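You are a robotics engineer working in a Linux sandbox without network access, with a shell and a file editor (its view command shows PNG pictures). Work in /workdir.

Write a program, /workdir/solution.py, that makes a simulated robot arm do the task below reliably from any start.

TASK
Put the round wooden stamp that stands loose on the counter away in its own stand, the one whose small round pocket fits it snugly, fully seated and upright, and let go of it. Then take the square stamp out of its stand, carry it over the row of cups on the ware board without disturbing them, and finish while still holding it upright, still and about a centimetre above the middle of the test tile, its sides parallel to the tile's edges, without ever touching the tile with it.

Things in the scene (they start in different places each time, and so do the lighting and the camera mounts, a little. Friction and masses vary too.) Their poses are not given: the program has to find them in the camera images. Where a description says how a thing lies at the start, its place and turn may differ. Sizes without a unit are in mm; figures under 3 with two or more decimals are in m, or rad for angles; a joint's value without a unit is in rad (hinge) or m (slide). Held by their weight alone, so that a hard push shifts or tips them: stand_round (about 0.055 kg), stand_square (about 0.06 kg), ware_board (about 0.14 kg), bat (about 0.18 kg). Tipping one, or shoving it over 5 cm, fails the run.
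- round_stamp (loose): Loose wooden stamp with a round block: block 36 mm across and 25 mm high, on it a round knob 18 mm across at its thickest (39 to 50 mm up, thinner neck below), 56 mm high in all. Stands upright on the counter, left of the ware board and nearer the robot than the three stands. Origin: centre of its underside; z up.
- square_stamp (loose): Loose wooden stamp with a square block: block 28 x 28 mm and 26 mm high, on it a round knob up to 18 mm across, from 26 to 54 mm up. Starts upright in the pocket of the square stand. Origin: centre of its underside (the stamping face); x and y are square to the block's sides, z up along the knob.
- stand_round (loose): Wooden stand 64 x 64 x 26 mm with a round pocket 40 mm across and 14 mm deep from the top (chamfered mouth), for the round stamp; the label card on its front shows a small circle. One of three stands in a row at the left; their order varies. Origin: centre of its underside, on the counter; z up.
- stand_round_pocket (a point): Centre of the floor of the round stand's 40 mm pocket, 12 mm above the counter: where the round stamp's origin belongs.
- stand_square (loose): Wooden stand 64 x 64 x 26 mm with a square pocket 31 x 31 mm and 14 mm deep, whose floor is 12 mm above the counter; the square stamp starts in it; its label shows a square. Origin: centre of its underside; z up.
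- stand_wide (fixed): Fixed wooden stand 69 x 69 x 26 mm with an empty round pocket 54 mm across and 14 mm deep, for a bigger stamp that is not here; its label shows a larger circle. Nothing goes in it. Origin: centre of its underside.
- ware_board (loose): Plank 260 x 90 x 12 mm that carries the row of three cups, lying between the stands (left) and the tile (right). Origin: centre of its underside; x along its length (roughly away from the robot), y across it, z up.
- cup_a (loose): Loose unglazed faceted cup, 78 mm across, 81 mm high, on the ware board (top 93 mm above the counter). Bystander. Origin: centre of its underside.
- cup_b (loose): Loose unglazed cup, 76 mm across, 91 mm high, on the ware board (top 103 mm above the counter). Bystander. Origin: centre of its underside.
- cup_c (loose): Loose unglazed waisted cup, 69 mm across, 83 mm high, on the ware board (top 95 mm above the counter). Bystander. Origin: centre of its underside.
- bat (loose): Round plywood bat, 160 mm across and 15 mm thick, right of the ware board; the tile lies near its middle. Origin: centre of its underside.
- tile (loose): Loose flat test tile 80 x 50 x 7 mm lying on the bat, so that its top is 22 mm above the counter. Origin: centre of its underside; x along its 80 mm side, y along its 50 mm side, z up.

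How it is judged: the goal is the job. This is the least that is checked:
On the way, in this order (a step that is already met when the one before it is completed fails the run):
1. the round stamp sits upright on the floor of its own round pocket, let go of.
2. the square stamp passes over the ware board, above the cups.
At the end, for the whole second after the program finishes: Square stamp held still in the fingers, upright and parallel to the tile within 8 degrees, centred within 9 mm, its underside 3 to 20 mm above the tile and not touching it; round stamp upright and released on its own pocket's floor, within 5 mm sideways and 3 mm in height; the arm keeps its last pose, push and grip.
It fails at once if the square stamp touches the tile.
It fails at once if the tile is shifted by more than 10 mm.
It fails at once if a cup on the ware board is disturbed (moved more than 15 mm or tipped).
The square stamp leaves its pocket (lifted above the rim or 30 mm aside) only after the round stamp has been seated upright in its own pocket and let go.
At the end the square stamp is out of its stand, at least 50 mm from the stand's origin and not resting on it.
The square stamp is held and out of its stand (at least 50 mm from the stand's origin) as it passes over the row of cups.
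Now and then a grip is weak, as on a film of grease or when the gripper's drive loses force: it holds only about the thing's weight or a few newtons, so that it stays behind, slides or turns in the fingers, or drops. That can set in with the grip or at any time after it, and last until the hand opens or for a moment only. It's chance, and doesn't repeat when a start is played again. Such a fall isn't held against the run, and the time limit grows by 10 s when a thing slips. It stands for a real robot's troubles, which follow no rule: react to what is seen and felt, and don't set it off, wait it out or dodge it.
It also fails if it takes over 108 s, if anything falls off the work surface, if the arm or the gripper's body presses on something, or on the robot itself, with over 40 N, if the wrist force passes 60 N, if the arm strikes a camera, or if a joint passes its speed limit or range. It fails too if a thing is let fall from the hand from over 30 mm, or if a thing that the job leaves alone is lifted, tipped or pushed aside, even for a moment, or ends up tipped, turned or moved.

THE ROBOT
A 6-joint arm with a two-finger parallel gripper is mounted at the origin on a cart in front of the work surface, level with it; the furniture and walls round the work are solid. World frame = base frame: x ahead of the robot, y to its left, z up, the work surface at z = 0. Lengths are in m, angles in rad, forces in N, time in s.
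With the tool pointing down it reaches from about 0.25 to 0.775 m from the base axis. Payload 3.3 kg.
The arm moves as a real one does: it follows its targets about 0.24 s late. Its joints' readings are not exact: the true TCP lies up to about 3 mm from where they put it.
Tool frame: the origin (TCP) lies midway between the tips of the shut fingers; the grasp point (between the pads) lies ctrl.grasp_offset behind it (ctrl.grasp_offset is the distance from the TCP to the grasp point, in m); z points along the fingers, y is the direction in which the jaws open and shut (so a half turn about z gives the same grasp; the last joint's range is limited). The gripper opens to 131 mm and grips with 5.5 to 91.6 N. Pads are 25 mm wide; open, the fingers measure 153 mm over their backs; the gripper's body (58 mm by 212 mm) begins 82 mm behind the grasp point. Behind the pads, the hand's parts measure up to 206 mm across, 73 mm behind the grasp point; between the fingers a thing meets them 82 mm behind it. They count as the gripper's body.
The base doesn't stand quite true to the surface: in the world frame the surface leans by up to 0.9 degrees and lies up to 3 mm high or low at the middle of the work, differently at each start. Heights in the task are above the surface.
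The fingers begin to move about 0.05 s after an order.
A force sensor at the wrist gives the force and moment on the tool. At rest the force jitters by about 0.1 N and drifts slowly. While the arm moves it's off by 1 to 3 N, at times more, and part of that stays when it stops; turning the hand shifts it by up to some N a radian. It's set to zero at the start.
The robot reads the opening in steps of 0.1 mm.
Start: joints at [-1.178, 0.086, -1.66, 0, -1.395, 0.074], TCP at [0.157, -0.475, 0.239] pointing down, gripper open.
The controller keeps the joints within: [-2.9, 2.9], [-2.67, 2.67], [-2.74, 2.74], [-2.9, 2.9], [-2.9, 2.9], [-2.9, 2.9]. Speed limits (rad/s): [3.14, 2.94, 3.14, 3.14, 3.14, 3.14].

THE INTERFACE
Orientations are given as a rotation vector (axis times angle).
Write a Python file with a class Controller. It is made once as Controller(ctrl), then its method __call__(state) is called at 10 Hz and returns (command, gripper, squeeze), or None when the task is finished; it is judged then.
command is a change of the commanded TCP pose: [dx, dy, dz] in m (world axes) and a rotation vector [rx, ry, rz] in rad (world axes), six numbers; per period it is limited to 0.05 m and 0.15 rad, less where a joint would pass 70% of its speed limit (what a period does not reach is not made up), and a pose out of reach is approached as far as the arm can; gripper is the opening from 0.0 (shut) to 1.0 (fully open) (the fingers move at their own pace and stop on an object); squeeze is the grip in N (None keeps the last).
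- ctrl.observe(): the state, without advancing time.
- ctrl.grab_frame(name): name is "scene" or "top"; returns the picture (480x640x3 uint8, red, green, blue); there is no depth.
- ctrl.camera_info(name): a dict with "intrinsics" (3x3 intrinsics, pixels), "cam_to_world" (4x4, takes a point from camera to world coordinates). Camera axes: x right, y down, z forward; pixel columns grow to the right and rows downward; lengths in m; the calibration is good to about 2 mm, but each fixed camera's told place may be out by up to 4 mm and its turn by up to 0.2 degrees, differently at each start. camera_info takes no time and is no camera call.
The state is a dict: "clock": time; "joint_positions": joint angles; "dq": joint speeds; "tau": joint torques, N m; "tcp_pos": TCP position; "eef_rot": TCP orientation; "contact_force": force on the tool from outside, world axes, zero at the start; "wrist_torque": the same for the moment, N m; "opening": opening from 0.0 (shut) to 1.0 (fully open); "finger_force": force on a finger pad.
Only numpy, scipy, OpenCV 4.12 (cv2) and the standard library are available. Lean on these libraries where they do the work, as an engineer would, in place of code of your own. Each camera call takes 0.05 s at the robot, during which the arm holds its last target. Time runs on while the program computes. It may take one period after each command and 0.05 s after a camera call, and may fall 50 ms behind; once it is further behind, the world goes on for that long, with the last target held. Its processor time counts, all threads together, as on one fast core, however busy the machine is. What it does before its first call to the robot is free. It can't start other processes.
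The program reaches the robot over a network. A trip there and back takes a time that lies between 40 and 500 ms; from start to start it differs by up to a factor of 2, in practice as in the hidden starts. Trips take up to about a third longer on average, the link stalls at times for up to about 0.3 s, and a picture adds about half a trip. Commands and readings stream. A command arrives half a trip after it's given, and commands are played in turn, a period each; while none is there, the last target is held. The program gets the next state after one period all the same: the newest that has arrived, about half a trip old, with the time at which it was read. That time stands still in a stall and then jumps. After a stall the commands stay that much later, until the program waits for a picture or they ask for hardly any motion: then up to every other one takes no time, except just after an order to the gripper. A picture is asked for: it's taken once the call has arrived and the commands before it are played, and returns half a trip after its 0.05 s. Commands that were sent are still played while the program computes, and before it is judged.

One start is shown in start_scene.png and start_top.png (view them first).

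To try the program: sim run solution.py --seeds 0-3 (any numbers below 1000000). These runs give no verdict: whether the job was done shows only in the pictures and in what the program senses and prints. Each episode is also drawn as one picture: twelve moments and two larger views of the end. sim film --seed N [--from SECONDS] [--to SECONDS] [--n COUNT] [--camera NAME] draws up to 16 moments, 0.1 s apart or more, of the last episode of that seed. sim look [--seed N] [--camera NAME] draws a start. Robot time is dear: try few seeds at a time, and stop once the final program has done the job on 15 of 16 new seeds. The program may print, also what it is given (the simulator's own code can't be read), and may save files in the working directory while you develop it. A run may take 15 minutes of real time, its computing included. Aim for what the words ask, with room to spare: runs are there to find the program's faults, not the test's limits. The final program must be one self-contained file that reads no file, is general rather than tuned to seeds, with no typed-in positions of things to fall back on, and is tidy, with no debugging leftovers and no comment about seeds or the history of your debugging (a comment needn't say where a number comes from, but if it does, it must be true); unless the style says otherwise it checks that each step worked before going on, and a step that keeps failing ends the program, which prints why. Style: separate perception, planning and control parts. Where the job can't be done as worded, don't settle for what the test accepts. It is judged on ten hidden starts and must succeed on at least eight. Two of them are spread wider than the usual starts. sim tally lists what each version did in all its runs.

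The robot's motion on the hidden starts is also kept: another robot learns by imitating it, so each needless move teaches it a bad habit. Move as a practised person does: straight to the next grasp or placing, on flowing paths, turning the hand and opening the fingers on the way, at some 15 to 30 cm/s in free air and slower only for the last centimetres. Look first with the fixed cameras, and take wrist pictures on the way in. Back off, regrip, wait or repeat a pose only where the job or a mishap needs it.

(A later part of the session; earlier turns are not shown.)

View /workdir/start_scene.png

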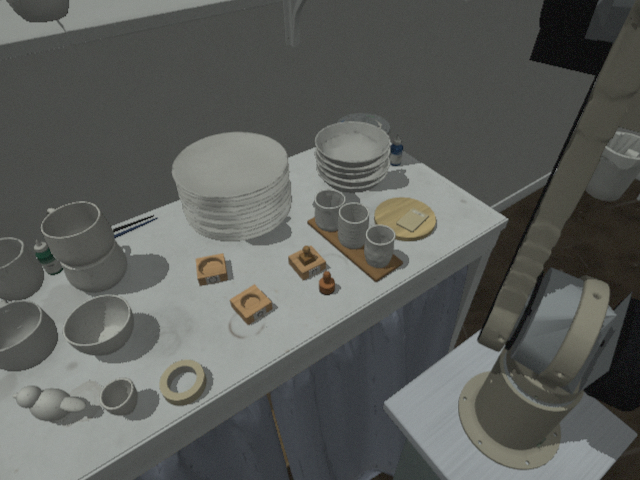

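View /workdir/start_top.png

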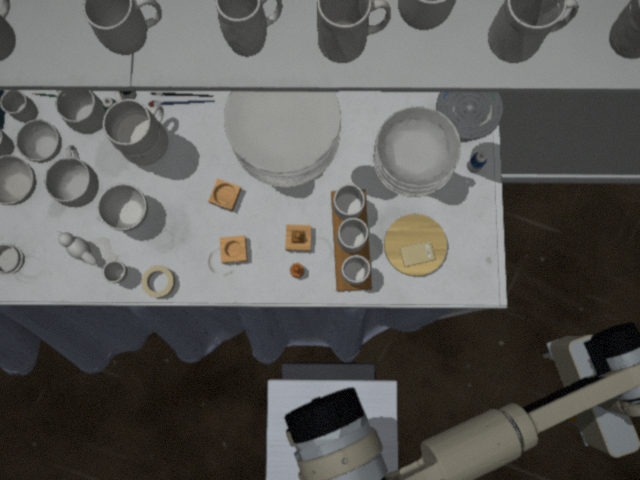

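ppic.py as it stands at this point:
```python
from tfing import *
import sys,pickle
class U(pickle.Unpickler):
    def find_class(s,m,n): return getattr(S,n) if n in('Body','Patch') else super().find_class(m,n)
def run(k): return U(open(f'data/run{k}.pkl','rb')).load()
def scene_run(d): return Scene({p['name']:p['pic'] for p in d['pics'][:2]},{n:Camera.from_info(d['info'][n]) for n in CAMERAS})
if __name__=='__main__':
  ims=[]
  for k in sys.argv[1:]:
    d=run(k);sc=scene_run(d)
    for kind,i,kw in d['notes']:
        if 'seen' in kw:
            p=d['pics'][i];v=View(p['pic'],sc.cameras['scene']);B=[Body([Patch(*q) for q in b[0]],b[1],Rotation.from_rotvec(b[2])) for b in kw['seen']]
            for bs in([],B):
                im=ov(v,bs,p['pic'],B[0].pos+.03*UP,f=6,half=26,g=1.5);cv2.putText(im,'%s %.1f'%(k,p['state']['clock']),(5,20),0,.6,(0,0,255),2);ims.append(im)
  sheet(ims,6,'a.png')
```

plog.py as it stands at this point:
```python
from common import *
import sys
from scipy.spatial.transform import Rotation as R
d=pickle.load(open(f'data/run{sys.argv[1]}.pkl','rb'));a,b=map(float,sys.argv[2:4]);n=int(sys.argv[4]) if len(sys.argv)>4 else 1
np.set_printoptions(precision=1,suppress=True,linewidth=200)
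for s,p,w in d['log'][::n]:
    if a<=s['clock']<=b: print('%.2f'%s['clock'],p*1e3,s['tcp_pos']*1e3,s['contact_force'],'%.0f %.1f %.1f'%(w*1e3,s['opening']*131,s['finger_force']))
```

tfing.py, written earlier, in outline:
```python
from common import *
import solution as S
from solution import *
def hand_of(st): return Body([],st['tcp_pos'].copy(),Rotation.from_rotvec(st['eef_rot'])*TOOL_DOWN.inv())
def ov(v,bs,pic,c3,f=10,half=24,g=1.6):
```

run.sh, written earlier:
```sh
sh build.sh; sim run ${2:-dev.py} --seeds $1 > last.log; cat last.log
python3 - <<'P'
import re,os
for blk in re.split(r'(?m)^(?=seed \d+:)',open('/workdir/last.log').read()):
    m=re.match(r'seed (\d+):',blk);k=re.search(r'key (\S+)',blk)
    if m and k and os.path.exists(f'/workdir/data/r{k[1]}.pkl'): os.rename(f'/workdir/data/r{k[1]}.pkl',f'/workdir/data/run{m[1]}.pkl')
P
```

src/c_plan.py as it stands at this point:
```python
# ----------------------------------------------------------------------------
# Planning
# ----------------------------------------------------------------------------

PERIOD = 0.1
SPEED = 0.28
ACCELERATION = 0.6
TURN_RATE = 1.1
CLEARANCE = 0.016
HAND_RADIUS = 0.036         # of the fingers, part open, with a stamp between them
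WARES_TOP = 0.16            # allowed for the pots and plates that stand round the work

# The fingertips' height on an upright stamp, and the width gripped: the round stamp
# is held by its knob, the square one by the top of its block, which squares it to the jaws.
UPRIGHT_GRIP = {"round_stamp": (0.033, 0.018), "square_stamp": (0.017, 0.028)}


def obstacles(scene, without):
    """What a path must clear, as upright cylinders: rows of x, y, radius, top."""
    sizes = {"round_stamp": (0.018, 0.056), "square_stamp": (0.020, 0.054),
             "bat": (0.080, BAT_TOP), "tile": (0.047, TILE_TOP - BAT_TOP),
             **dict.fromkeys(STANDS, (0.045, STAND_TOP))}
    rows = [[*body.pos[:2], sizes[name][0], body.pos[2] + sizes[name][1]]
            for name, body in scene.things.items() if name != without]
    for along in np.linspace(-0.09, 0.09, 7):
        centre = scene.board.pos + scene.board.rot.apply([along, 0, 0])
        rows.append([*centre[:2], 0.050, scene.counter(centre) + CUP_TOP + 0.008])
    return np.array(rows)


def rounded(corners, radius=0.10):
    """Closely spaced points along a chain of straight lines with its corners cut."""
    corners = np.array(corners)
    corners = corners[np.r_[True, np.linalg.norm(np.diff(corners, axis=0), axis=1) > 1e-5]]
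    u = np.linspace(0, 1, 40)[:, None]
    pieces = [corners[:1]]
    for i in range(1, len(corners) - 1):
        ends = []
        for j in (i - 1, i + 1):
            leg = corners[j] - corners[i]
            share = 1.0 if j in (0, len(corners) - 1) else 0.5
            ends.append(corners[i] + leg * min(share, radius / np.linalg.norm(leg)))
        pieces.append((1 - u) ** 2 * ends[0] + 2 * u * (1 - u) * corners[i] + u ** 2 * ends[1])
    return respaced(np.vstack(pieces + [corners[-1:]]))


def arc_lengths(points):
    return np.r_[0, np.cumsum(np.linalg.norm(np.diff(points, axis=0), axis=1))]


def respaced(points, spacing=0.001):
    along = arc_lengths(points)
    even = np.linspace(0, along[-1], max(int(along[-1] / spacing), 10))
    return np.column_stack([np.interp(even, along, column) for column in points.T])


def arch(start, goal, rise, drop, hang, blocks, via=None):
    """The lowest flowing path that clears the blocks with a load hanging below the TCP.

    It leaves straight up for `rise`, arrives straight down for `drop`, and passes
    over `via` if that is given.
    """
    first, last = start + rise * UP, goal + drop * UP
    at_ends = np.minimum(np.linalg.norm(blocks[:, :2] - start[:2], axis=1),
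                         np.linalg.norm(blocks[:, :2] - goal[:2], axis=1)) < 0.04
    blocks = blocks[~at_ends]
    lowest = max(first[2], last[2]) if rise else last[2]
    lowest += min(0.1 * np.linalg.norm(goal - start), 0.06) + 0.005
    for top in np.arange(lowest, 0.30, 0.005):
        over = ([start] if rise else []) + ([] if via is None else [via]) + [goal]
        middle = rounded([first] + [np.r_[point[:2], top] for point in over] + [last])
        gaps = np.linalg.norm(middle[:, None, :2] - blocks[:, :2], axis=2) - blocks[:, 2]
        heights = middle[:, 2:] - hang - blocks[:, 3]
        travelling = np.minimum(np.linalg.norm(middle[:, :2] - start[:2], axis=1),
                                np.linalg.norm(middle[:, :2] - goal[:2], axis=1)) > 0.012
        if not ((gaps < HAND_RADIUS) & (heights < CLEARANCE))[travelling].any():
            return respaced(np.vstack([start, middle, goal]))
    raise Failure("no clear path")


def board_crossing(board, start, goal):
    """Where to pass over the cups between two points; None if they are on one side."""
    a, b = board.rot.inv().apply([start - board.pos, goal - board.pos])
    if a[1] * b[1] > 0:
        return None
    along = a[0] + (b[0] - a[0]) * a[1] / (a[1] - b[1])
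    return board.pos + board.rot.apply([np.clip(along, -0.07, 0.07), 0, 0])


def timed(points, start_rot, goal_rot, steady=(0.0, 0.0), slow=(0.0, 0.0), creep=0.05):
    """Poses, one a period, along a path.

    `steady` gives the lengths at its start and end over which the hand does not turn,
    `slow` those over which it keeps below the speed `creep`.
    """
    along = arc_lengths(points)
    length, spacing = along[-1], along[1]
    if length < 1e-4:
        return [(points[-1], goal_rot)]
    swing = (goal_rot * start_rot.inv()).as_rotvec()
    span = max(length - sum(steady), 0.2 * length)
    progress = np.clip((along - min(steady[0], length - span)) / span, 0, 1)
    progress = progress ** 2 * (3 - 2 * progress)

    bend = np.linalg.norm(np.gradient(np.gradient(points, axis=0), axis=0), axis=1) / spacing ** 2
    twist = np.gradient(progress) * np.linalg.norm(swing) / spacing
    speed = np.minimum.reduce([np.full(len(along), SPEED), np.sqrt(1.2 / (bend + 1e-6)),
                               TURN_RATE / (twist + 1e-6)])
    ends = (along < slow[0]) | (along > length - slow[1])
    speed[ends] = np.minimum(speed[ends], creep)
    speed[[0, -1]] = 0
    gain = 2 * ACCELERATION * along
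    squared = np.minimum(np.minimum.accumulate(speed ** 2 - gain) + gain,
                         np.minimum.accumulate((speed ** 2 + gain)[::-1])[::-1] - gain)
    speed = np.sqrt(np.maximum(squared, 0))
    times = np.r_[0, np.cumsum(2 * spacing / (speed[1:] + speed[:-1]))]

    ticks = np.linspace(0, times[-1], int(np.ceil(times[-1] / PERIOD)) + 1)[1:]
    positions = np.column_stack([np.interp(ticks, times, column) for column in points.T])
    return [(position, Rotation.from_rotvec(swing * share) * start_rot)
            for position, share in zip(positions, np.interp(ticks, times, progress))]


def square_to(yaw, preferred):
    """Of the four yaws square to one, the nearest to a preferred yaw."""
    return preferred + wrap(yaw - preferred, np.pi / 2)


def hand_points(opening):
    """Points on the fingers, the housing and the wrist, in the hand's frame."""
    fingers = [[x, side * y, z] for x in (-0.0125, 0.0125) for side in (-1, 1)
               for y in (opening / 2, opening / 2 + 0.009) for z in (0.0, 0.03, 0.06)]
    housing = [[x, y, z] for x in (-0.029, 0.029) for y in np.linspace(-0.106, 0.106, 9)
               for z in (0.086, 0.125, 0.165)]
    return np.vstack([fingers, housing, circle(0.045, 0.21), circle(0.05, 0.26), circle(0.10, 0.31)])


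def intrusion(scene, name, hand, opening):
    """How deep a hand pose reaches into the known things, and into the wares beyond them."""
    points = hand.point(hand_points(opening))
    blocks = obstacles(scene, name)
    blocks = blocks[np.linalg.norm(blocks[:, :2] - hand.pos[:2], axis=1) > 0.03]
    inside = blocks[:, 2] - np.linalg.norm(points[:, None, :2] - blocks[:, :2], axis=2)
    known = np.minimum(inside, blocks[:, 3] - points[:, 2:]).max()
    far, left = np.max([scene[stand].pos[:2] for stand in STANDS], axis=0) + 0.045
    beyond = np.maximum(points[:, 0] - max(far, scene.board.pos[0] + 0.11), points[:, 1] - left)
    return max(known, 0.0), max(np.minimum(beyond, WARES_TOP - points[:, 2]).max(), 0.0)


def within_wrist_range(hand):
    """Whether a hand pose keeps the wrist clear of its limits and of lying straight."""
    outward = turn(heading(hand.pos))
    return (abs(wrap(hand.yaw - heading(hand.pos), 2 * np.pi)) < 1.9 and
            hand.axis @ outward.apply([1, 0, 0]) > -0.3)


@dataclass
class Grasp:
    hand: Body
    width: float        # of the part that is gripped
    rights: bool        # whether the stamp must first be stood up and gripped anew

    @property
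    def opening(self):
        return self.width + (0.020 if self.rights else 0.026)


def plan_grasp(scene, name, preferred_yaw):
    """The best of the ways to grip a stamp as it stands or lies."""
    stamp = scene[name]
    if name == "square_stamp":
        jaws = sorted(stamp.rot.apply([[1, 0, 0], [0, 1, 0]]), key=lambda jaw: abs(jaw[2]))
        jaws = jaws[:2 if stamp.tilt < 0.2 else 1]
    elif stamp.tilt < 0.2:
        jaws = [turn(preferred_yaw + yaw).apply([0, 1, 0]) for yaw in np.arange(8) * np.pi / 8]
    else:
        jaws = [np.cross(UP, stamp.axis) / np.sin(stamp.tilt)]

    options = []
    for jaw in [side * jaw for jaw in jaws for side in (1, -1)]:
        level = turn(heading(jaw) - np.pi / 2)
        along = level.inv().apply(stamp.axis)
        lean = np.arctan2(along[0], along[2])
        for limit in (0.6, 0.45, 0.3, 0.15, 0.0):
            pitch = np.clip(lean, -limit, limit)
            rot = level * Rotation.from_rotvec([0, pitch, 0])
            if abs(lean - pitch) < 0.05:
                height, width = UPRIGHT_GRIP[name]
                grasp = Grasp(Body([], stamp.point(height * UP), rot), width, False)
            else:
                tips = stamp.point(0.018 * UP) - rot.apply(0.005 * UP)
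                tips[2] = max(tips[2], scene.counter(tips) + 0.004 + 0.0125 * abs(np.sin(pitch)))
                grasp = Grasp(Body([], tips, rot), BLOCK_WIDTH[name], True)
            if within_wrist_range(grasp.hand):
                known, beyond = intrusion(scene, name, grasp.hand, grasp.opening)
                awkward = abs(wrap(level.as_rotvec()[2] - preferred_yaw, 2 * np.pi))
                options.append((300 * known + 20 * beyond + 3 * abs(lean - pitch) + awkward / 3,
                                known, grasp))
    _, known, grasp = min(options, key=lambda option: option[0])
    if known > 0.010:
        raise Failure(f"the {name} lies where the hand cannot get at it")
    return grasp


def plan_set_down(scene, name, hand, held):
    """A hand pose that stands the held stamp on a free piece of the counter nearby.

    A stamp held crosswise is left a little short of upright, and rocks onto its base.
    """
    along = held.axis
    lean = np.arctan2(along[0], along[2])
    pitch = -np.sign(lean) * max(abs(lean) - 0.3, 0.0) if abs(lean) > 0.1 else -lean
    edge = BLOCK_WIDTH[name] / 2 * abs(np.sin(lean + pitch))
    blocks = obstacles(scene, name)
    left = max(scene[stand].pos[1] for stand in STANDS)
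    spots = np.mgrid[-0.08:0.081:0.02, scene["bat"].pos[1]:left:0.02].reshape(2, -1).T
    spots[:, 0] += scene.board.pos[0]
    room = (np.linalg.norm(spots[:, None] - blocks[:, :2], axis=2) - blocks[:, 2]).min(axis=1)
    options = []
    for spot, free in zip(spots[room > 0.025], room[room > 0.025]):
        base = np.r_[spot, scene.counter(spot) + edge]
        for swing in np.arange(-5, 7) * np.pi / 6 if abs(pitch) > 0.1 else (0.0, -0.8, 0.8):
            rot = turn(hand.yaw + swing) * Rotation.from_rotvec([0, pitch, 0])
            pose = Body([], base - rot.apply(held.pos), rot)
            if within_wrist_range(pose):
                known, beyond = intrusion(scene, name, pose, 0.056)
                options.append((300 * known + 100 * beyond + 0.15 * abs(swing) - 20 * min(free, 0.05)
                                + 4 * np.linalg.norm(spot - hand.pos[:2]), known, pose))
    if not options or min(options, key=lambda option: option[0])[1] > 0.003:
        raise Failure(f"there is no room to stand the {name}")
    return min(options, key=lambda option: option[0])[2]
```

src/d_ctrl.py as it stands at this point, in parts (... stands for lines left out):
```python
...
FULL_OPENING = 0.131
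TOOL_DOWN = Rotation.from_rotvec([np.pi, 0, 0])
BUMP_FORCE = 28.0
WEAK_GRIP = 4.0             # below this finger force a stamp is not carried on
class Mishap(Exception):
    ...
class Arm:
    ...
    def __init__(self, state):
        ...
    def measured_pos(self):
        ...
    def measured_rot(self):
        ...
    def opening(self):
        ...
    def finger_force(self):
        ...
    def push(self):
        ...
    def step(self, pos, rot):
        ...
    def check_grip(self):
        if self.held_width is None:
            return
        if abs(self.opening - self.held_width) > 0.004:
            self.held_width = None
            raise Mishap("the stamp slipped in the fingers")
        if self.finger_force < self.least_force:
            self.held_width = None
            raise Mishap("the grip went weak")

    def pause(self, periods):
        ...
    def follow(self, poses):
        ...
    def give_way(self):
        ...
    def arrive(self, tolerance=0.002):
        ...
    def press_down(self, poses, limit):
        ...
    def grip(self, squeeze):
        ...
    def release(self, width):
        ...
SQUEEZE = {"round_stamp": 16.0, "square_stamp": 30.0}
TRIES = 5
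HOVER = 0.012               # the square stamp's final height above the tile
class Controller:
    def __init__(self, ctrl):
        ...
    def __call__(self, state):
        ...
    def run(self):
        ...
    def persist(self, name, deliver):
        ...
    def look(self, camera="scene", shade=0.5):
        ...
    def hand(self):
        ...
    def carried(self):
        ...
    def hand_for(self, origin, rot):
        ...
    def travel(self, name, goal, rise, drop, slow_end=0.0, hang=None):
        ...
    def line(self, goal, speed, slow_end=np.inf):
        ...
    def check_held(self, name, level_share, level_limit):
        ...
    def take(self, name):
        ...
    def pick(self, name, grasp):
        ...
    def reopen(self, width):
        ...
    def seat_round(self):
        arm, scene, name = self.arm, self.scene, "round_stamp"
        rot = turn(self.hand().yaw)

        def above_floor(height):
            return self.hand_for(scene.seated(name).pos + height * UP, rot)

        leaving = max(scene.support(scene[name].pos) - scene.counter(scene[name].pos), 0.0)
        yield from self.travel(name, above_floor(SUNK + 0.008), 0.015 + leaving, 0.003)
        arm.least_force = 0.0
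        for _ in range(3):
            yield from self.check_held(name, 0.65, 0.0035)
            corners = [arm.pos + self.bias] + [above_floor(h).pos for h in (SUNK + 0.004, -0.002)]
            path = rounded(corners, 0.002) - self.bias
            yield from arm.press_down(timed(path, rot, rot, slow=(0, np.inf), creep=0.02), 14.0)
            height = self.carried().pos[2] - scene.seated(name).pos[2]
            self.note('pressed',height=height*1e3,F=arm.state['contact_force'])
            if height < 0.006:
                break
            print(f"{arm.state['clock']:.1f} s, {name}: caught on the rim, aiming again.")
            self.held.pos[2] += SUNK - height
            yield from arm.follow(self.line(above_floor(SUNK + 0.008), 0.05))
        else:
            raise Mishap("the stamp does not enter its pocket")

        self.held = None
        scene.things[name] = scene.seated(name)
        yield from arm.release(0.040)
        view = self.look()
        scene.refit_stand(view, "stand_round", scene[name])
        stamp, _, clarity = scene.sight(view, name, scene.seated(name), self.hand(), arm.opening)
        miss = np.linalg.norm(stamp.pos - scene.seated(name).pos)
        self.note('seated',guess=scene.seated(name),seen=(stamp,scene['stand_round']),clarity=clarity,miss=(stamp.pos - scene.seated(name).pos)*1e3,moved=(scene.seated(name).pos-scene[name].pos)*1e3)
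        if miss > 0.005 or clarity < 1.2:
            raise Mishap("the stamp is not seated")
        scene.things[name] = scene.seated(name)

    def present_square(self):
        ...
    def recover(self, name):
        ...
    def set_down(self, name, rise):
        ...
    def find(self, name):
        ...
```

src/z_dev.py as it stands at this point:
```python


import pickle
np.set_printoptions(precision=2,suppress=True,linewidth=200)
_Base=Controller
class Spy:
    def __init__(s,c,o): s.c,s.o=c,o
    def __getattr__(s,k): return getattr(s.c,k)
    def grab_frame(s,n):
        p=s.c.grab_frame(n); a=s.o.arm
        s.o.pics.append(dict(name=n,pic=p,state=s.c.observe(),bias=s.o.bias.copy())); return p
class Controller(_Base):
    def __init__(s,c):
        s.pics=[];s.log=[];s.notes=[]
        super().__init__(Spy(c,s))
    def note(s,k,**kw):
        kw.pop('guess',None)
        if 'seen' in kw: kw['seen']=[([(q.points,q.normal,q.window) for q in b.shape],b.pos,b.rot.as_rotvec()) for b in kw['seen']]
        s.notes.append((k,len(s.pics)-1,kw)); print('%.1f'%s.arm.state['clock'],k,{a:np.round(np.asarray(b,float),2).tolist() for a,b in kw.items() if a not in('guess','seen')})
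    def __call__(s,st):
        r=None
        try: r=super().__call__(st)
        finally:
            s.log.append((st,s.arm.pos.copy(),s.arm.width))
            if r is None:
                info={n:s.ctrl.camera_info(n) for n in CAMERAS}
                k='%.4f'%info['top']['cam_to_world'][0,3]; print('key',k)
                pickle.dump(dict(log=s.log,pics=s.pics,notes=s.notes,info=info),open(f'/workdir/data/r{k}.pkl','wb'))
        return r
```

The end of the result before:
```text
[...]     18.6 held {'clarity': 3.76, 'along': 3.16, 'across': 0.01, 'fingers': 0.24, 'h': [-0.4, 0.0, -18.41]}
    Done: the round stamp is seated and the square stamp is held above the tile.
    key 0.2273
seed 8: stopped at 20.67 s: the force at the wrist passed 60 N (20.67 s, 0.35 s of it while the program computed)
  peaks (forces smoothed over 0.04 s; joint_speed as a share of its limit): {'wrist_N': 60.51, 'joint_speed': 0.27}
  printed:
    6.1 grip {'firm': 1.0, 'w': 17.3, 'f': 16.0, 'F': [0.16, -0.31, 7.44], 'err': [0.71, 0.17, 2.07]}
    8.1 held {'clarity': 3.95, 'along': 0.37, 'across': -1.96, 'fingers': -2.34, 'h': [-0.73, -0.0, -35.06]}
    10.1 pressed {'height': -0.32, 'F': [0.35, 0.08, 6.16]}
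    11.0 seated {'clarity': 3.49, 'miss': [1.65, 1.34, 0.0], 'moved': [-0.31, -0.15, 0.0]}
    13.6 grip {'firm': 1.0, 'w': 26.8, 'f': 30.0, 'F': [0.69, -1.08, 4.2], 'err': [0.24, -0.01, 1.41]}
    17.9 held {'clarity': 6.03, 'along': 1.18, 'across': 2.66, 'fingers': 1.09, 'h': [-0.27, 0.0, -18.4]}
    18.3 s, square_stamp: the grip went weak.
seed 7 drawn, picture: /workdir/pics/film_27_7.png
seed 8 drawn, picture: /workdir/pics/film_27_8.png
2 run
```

```bash
cd /workdir; sim film --seed 8 --from 17.8 --to 20.7 --n 12; python3 ppic.py 7; python3 plog.py 7 9 12
```

View /workdir/pics/film_27_8.png

View /workdir/pics/a.png

```text
picture: /workdir/pics/part_0_8.png
9.09 [558.8 392.3  66.8] [560.5 390.7  71.8] [-0.4  0.3 -0.6] 0 17.3 16.0
9.19 [558.5 392.6  64.8] [560.5 390.7  71.7] [-0.4  0.4 -0.6] 0 17.3 16.0
9.29 [558.5 392.6  62.8] [560.5 390.7  71.7] [-0.5  0.3 -0.7] 0 17.3 16.0
9.38 [558.5 392.6  60.8] [560.6 390.7  71.6] [-0.5  0.3 -0.5] 0 17.3 16.0
9.49 [558.5 392.6  58.9] [560.6 390.9  71.5] [-0.5  0.1 -0.3] 0 17.3 16.0
9.60 [558.5 392.6  56.9] [560.8 391.6  71.1] [-0.7  0.6 -0.3] 0 17.3 16.0
9.69 [558.5 392.6  54.9] [561.  392.5  70.5] [-0.5  0.4 -0.4] 0 17.3 16.0
9.79 [558.5 392.6  52.9] [561.  393.3  69.3] [-0.3  0.6 -0.3] 0 17.3 16.0
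9.89 [558.5 392.6  50.9] [560.  393.1  66.8] [-0.1  0.2 -0.4] 0 17.3 16.0
9.99 [558.5 392.6  48.9] [559.2 392.7  64.2] [-0.1  0.4 -0.6] 0 17.3 16.0
10.09 [558.5 392.6  47. ] [558.9 392.5  61.9] [-0.4  0.2 -0.7] 0 17.3 16.0
10.20 [558.5 392.6  46. ] [558.8 392.5  59.7] [-0.7  0.2 -0.8] 0 17.3 16.0
10.29 [558.5 392.6  46. ] [558.7 392.4  57.8] [-0.7  0.7 -0.5] 0 17.3 16.0
10.40 [558.5 392.6  46. ] [558.7 392.4  55.6] [-0.9 -0.5 -0. ] 0 17.3 16.0
10.48 [558.5 392.6  46. ] [558.6 392.4  53.9] [-0.4 -0.  -0.5] 0 17.3 16.0
10.59 [558.5 392.6  46. ] [558.6 392.3  51.8] [-0.3  0.4 -0.1] 0 17.3 16.0
10.69 [558.8 392.6  50.3] [558.8 392.6  50.3] [-1.7  2.  12.7] 0 17.3 16.0
10.79 [558.8 392.6  50.3] [559.  392.9  50.2] [-3.4 -0.4 15.1] 40 17.3 16.0
10.89 [558.8 392.6  50.3] [559.1 393.2  50.1] [-5.2 -0.1 18.1] 40 17.3 16.0
11.00 [558.8 392.6  50.3] [559.2 393.3  50. ] [-5.2 -0.9 20.1] 40 17.3 16.0
11.10 [558.8 392.6  53.2] [559.2 393.3  50. ] [-5.6 -1.3 20.8] 54 17.3 16.0
11.93 [558.8 392.6  58.1] [557.8 392.2  49. ] [-0.2  0.2 -0. ] 54 40.0 0.0
```

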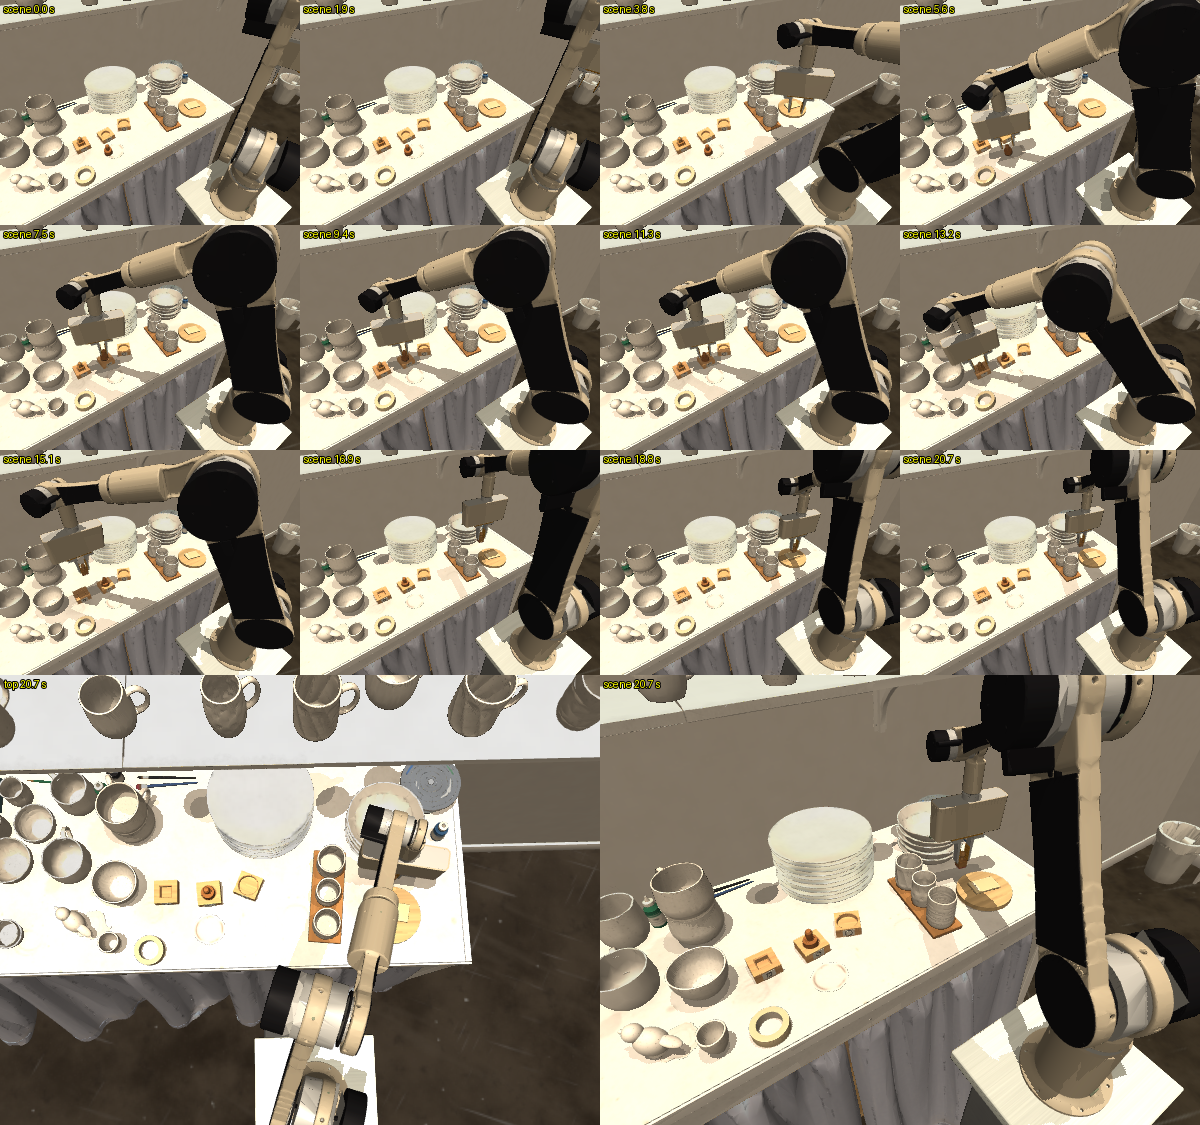

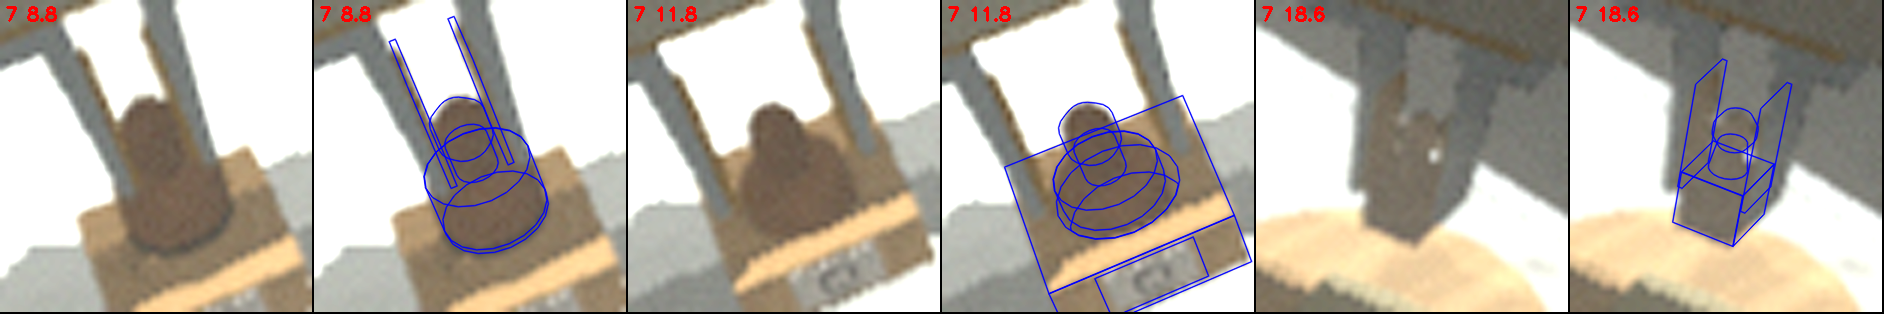

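```bash
cd /workdir; cat > tcl.py <<'E'
from tfing import *
ims=[]
for i in (3,8,13,17):
    d=load(i);sc=scene_of(d)
    for n,box_ in(('top',(200,60,500,270)),('scene',(150,90,450,300))):
        im=cv2.resize(d[n][0][box_[1]:box_[3],box_[0]:box_[2],::-1],None,fx=3,fy=3,interpolation=cv2.INTER_CUBIC)
        for c,r,z in(((.78,.12),.135,.14),((.73,-.21),.10,.12)):
            for zz in(z,):
                p=sc.cameras[n].project(circle(r,zz,60)+[*c,0])
                cv2.polylines(im,[np.rint((p-box_[:2]+.5)*3).astype(np.int32)],True,(0,0,255),1)
        ims.append(im)
sheet(ims,2,'a.png')
for i in range(18):
    sc=scene_of(load(i));print(i,'tile',sc['tile'].pos[:2],'bat',sc['bat'].pos[:2],'board',sc.board.pos[:2],'stands',[sc[s].pos[:2].round(2).tolist() for s in STANDS],'%.0f'%np.degrees(sc['stand_square'].yaw),sc['round_stamp'].pos[:2])
E
python3 tcl.py
```

View /workdir/pics/a.png

```text
0 tile [ 0.46 -0.28] bat [ 0.46 -0.3 ] board [ 0.49 -0.06] stands [[0.61, 0.25], [0.5, 0.2], [0.57, 0.37]] -8 [0.52 0.11]
1 tile [ 0.48 -0.33] bat [ 0.5  -0.32] board [ 0.51 -0.05] stands [[0.42, 0.3], [0.59, 0.27], [0.51, 0.37]] 24 [0.52 0.2 ]
2 tile [ 0.49 -0.28] bat [ 0.5  -0.29] board [ 0.49 -0.03] stands [[0.51, 0.12], [0.56, 0.39], [0.54, 0.22]] -6 [0.53 0.31]
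3 tile [ 0.49 -0.3 ] bat [ 0.48 -0.3 ] board [ 0.48 -0.05] stands [[0.45, 0.32], [0.5, 0.12], [0.59, 0.38]] 16 [0.52 0.22]
4 tile [ 0.48 -0.29] bat [ 0.46 -0.28] board [ 0.48 -0.02] stands [[0.56, 0.16], [0.6, 0.29], [0.45, 0.14]] 4 [0.44 0.3 ]
5 tile [ 0.43 -0.21] bat [ 0.44 -0.23] board [0.49 0.  ] stands [[0.6, 0.29], [0.5, 0.36], [0.5, 0.14]] 5 [0.52 0.24]
6 tile [ 0.47 -0.27] bat [ 0.46 -0.25] board [ 0.49 -0.01] stands [[0.52, 0.26], [0.61, 0.36], [0.53, 0.11]] -1 [0.52 0.35]
7 tile [ 0.45 -0.28] bat [ 0.46 -0.29] board [ 0.51 -0.03] stands [[0.56, 0.39], [0.49, 0.15], [0.53, 0.28]] -2 [0.41 0.22]
8 tile [ 0.48 -0.23] bat [ 0.47 -0.22] board [ 0.53 -0.05] stands [[0.54, 0.28], [0.56, 0.17], [0.55, 0.4]] 1 [0.45 0.31]
9 tile [ 0.49 -0.28] bat [ 0.49 -0.29] board [ 0.54 -0.02] stands [[0.59, 0.39], [0.51, 0.21], [0.63, 0.3]] 9 [0.49 0.32]
10 tile [ 0.47 -0.28] bat [ 0.48 -0.26] board [ 0.49 -0.08] stands [[0.54, 0.38], [0.54, 0.1], [0.43, 0.14]] -6 [0.51 0.28]
11 tile [ 0.49 -0.32] bat [ 0.51 -0.32] board [ 0.48 -0.06] stands [[0.58, 0.27], [0.56, 0.16], [0.52, 0.38]] -12 [0.4  0.25]
12 tile [ 0.43 -0.21] bat [ 0.44 -0.23] board [0.5  0.02] stands [[0.57, 0.36], [0.56, 0.16], [0.46, 0.15]] -5 [0.38 0.32]
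13 tile [ 0.49 -0.23] bat [ 0.51 -0.23] board [0.49 0.01] stands [[0.59, 0.36], [0.55, 0.14], [0.44, 0.23]] -1 [0.43 0.33]
14 tile [ 0.5  -0.25] bat [ 0.49 -0.25] board [0.48 0.01] stands [[0.45, 0.33], [0.61, 0.27], [0.6, 0.38]] 15 [0.51 0.15]
15 tile [ 0.46 -0.3 ] bat [ 0.44 -0.3 ] board [ 0.48 -0.07] stands [[0.55, 0.21], [0.59, 0.31], [0.49, 0.32]] -6 [0.44 0.21]
16 tile [ 0.49 -0.21] bat [ 0.51 -0.23] board [ 0.47 -0.01] stands [[0.61, 0.38], [0.47, 0.18], [0.45, 0.34]] 29 [0.5  0.26]
17 tile [ 0.48 -0.27] bat [ 0.48 -0.29] board [ 0.48 -0.06] stands [[0.51, 0.05], [0.57, 0.34], [0.57, 0.23]] -17 [0.43 0.25]
```

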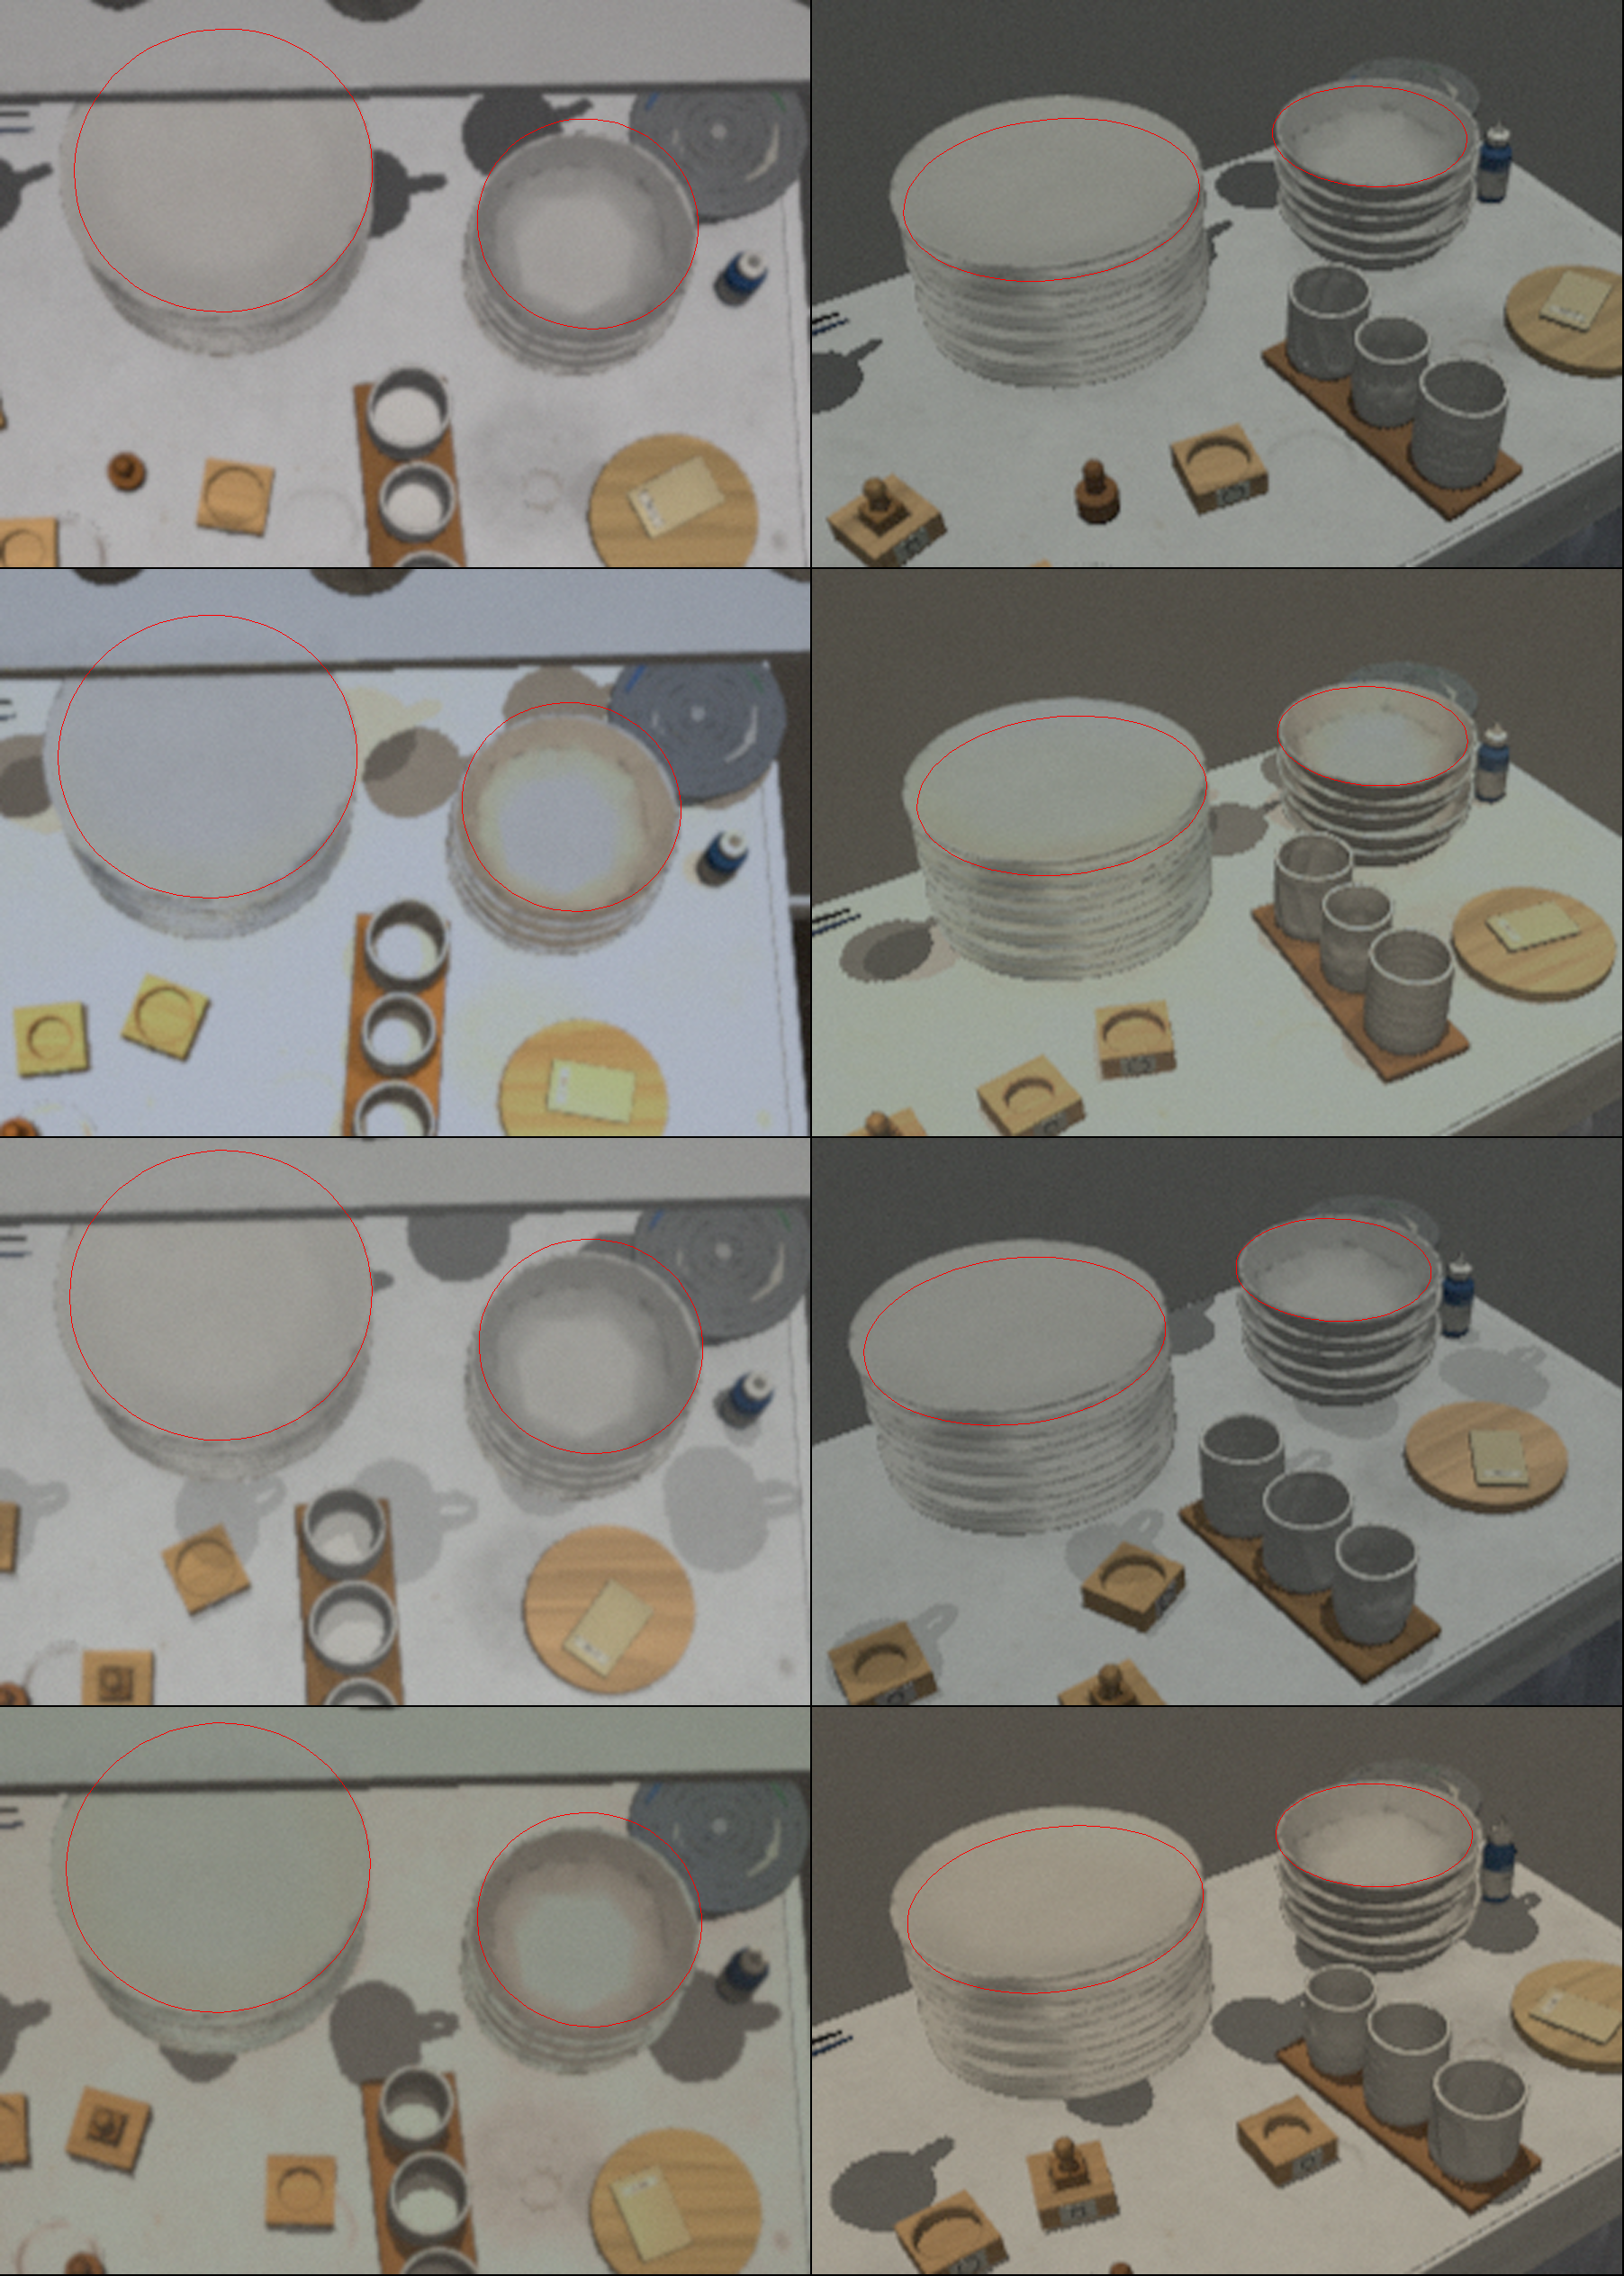

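```bash
cd /workdir; python3 - <<'E'
s=open('src/c_plan.py').read()
a=s.index("    far, left = np.max");b=s.index("def within_wrist")
s=s[:a]+'''    far, left = work_edges(scene)
    behind = np.minimum(points[:, 0] - far, WARES_BEHIND - points[:, 2])
    beside = np.minimum(points[:, 1] - left, WARES_BESIDE - points[:, 2])
    return max(known, 0.0), max(behind.max(), beside.max(), 0.0)


'''+s[b:]
s=s.replace('''def intrusion(''','''def work_edges(scene):
    """The x and the y beyond which other wares may stand, judged from the job's own things."""
    return ((scene.board.pos[0] + scene["bat"].pos[0]) / 2 + 0.11,
            max(scene[stand].pos[1] for stand in STANDS) + 0.03)


def intrusion(''')
s=s.replace('''WARES_TOP = 0.16            # allowed for the pots and plates that stand round the work
''','''WARES_BEHIND = 0.17         # height allowed for the stacks behind the work
WARES_BESIDE = 0.08         # and for the bowls to its left
''')
a=s.index("    left = max(scene[stand].pos[1] for stand in STANDS)\n    spots");b=s.index("    if not options or")
s=s[:a]+'''    far, left = work_edges(scene)
    spots = np.mgrid[far - 0.185:far - 0.04:0.012, scene["bat"].pos[1]:left - 0.04:0.012]
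    spots = spots.reshape(2, -1).T
    room = (np.linalg.norm(spots[:, None] - blocks[:, :2], axis=2) - blocks[:, 2]).min(axis=1)
    costs = 4 * np.linalg.norm(spots - hand.pos[:2], axis=1) - 20 * np.minimum(room, 0.045)
    ranked = [i for i in np.argsort(costs) if room[i] > 0.025]
    options = []
    for i in ranked[:12] + ranked[12::8]:
        base = np.r_[spots[i], scene.counter(spots[i]) + edge]
        for swing in np.arange(-5, 7) * np.pi / 6 if abs(pitch) > 0.1 else (0, -0.5, 0.5, -1, 1):
            rot = turn(hand.yaw + swing) * Rotation.from_rotvec([0, pitch, 0])
            pose = Body([], base - rot.apply(held.pos), rot)
            if within_wrist_range(pose):
                known, beyond = intrusion(scene, name, pose, 0.056)
                options.append((costs[i] + 300 * (known + beyond) + 0.1 * abs(swing), known, pose))
'''+s[b:]
open('src/c_plan.py','w').write(s)
s=open('src/d_ctrl.py').read()
s=s.replace("(SUNK + 0.004, -0.002)","(SUNK + 0.004, -0.0005)").replace("check_held(name, 0.65,","check_held(name, 0.75,")
s=s.replace('raise Mishap("the grip went weak")','raise Mishap(f"the grip went weak ({self.finger_force:.1f} N)")')
open('src/d_ctrl.py','w').write(s)
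s=open('src/z_dev.py').read()
s=s.replace('''            if r is None:
                info''','''            f=st['finger_force']
            if s.held is not None and f<.8*s.arm.squeeze and not getattr(s,'weak',0): s.weak=1; print('%.1f WEAK'%st['clock'],f)
            if r is None or len(s.log)%10==0:
                info''').replace("; print('key',k)","\n                if len(s.log)==10: print('key',k)")
open('src/z_dev.py','w').write(s)
E
sh run.sh 8-13
```

```text
seed 8: ran (30.32 s, 0.69 s of it while the program computed)
  peaks (forces smoothed over 0.04 s; joint_speed as a share of its limit): {'wrist_N': 32.65, 'joint_speed': 0.27}
  printed:
    key 0.2192
    6.2 grip {'firm': 1.0, 'w': 17.3, 'f': 16.0, 'F': [0.58, -0.12, 7.22], 'err': [0.7, 0.16, 2.06]}
    6.3 s, round_stamp: the grip went weak (2.1 N).
    6.3 WEAK 2.108955595997486
    8.3 grip {'firm': 1.0, 'w': 17.3, 'f': 16.0, 'F': [0.95, -0.15, 0.01], 'err': [0.18, -0.24, 0.54]}
    8.7 s, round_stamp: the grip went weak (2.9 N).
    confirm 9.549638756176071 [ 1.05 -2.65  0.  ]
    15.5 grip {'firm': 1.0, 'w': 17.3, 'f': 16.0, 'F': [0.71, 0.37, 3.3], 'err': [0.32, 0.15, 1.1]}
    17.5 held {'clarity': 3.93, 'along': 0.44, 'across': -2.57, 'fingers': -2.57, 'h': [-0.32, -0.0, -34.1]}
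    19.4 pressed {'height': 0.83, 'F': [1.34, 0.29, -0.11]}
    20.2 seated {'clarity': 3.22, 'miss': [0.46, 1.15, 0.0], 'moved': [0.37, 0.65, 0.0]}
    22.9 grip {'firm': 1.0, 'w': 26.8, 'f': 29.99, 'F': [0.24, -0.82, 4.43], 'err': [0.28, 0.01, 1.47]}
    27.2 held {'clarity': 6.45, 'along': 0.87, 'across': 2.9, 'fingers': 1.32, 'h': [-0.31, -0.0, -18.47]}
    Done: the round stamp is seated and the square stamp is held above the tile.
seed 9: stopped at 14.84 s: the arm or the gripper's body pressed on something with over 40 N (gripper body/arm wrist3 on plate_stack_big_c0) (14.84 s, 0.89 s of it while the program computed)
  peaks (forces smoothed over 0.04 s; joint_speed as a share of its limit): {'wrist_N': 43.19, 'joint_speed': 0.31}
  printed:
    key 0.2244
    7.2 grip {'firm': 1.0, 'w': 17.3, 'f': 16.0, 'F': [-0.7, 0.73, 6.8], 'err': [0.61, 0.22, 1.6]}
    9.6 held {'clarity': 4.37, 'along': 2.32, 'across': -0.15, 'fingers': -0.21, 'h': [-0.65, -0.0, -34.6]}
    11.6 pressed {'height': 0.68, 'F': [-0.59, -0.1, -0.84]}
    12.7 seated {'clarity': 3.24, 'miss': [0.02, -1.07, 0.0], 'moved': [0.2, 0.78, 0.0]}
seed 10: ran (20.46 s, 0.5 s of it while the program computed)
  peaks (forces smoothed over 0.04 s; joint_speed as a share of its limit): {'wrist_N': 7.11, 'joint_speed': 0.25}
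  printed:
    key 0.2407
    6.0 grip {'firm': 1.0, 'w': 17.3, 'f': 16.0, 'F': [-0.9, -0.45, 6.15], 'err': [0.43, 0.04, 1.76]}
    8.1 held {'clarity': 4.13, 'along': 0.78, 'across': -1.51, 'fingers': -1.65, 'h': [-0.48, -0.0, -34.76]}
    10.0 pressed {'height': 0.35, 'F': [-0.16, -0.4, -0.36]}
    10.8 seated {'clarity': 3.16, 'miss': [2.27, 0.74, 0.0], 'moved': [-0.55, 0.13, 0.0]}
    13.9 grip {'firm': 1.0, 'w': 26.8, 'f': 30.01, 'F': [-1.09, 0.13, 7.09], 'err': [0.46, -0.08, 1.52]}
    14.0 WEAK 12.461964190006256
    17.4 held {'clarity': 6.44, 'along': 4.57, 'across': -1.59, 'fingers': 1.21, 'h': [-0.49, 0.0, -18.52]}
    Done: the round stamp is seated and the square stamp is held above the tile.
seed 11: ran (27.81 s, 0.36 s of it while the program computed)
  peaks (forces smoothed over 0.04 s; joint_speed as a share of its limit): {'wrist_N': 9.6, 'joint_speed': 0.29}
  printed:
    key 0.2049
    6.1 grip {'firm': 1.0, 'w': 17.44, 'f': 16.0, 'F': [0.25, 0.16, 4.39], 'err': [0.43, 0.03, 1.32]}
    7.4 WEAK 5.139982560795033
    8.7 held {'clarity': 3.04, 'along': -0.63, 'across': -5.54, 'fingers': -4.76, 'h': [-0.46, -0.0, -34.32]}
    10.9 pressed {'height': 1.23, 'F': [-2.29, -0.8, 8.54]}
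    12.0 seated {'clarity': 2.67, 'miss': [1.05, -0.43, 0.0], 'moved': [0.61, 0.79, 0.0]}
    14.8 grip {'firm': 1.0, 'w': 26.52, 'f': 30.0, 'F': [0.04, -0.54, 3.69], 'err': [0.28, -0.09, 1.33]}
    15.0 s, square_stamp: the grip went weak (1.7 N).
    17.4 grip {'firm': 1.0, 'w': 26.66, 'f': 30.0, 'F': [0.24, 0.1, 0.37], 'err': [-0.2, -0.11, 0.34]}
    17.5 s, square_stamp: the grip went weak (1.5 N).
    19.7 grip {'firm': 1.0, 'w': 26.66, 'f': 30.0, 'F': [0.32, 0.0, 0.25], 'err': [0.35, 0.17, 0.81]}
    24.5 held {'clarity': 3.79, 'along': -1.1, 'across': -3.31, 'fingers': -1.14, 'h': [-0.34, -0.0, -17.81]}
    Done: the round stamp is seated and the square stamp is held above the tile.
seed 12: ran (21.5 s, 0.4 s of it while the program computed)
  peaks (forces smoothed over 0.04 s; joint_speed as a share of its limit): {'wrist_N': 9.21, 'joint_speed': 0.31}
  printed:
    key 0.2020
    6.2 grip {'firm': 1.0, 'w': 17.3, 'f': 16.0, 'F': [-0.19, 0.4, 6.4], 'err': [0.46, 0.15, 1.37]}
    8.7 held {'clarity': 3.33, 'along': 0.47, 'across': -2.54, 'fingers': -2.85, 'h': [-0.5, -0.0, -34.37]}
    10.8 pressed {'height': 1.04, 'F': [-0.26, -0.4, 4.41]}
    11.8 seated {'clarity': 3.16, 'miss': [-0.04, 0.97, 0.0], 'moved': [1.62, 0.46, 0.0]}
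    14.9 grip {'firm': 1.0, 'w': 26.8, 'f': 30.0, 'F': [-2.02, -0.2, 6.34], 'err': [0.4, 0.01, 1.38]}
    18.3 held {'clarity': 3.47, 'along': -1.77, 'across': 0.35, 'fingers': -0.16, 'h': [-0.43, -0.0, -18.38]}
    Done: the round stamp is seated and the square stamp is held above the tile.
seed 13: ran (22.59 s, 0.7 s of it while the program computed)
  peaks (forces smoothed over 0.04 s; joint_speed as a share of its limit): {'wrist_N': 6.84, 'joint_speed': 0.29}
  printed:
    key 0.2495
    6.8 grip {'firm': 1.0, 'w': 17.3, 'f': 16.0, 'F': [0.42, -0.06, 4.6], 'err': [0.48, 0.14, 1.51]}
    9.3 held {'clarity': 3.79, 'along': 2.09, 'across': -1.03, 'fingers': -1.55, 'h': [-0.51, -0.0, -34.51]}
    11.3 pressed {'height': 0.58, 'F': [0.58, -0.11, -0.27]}
    12.3 seated {'clarity': 3.15, 'miss': [0.23, 0.45, 0.0], 'moved': [-0.09, 0.13, 0.0]}
    15.3 grip {'firm': 1.0, 'w': 26.8, 'f': 30.0, 'F': [-0.31, -0.47, 5.02], 'err': [0.38, 0.03, 1.36]}
    19.2 held {'clarity': 3.68, 'along': 3.8, 'across': -0.53, 'fingers': -0.99, 'h': [-0.41, -0.0, -18.36]}
    Done: the round stamp is seated and the square stamp is held above the tile.
seed 8 drawn, picture: /workdir/pics/film_33_8.png
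seed 9 drawn, picture: /workdir/pics/film_33_9.png
seed 10 drawn, picture: /workdir/pics/film_33_10.png
seed 11 drawn, picture: /workdir/pics/film_33_11.png
seed 12 drawn, picture: /workdir/pics/film_33_12.png
seed 13 drawn, picture: /workdir/pics/film_33_13.png
6 run
```

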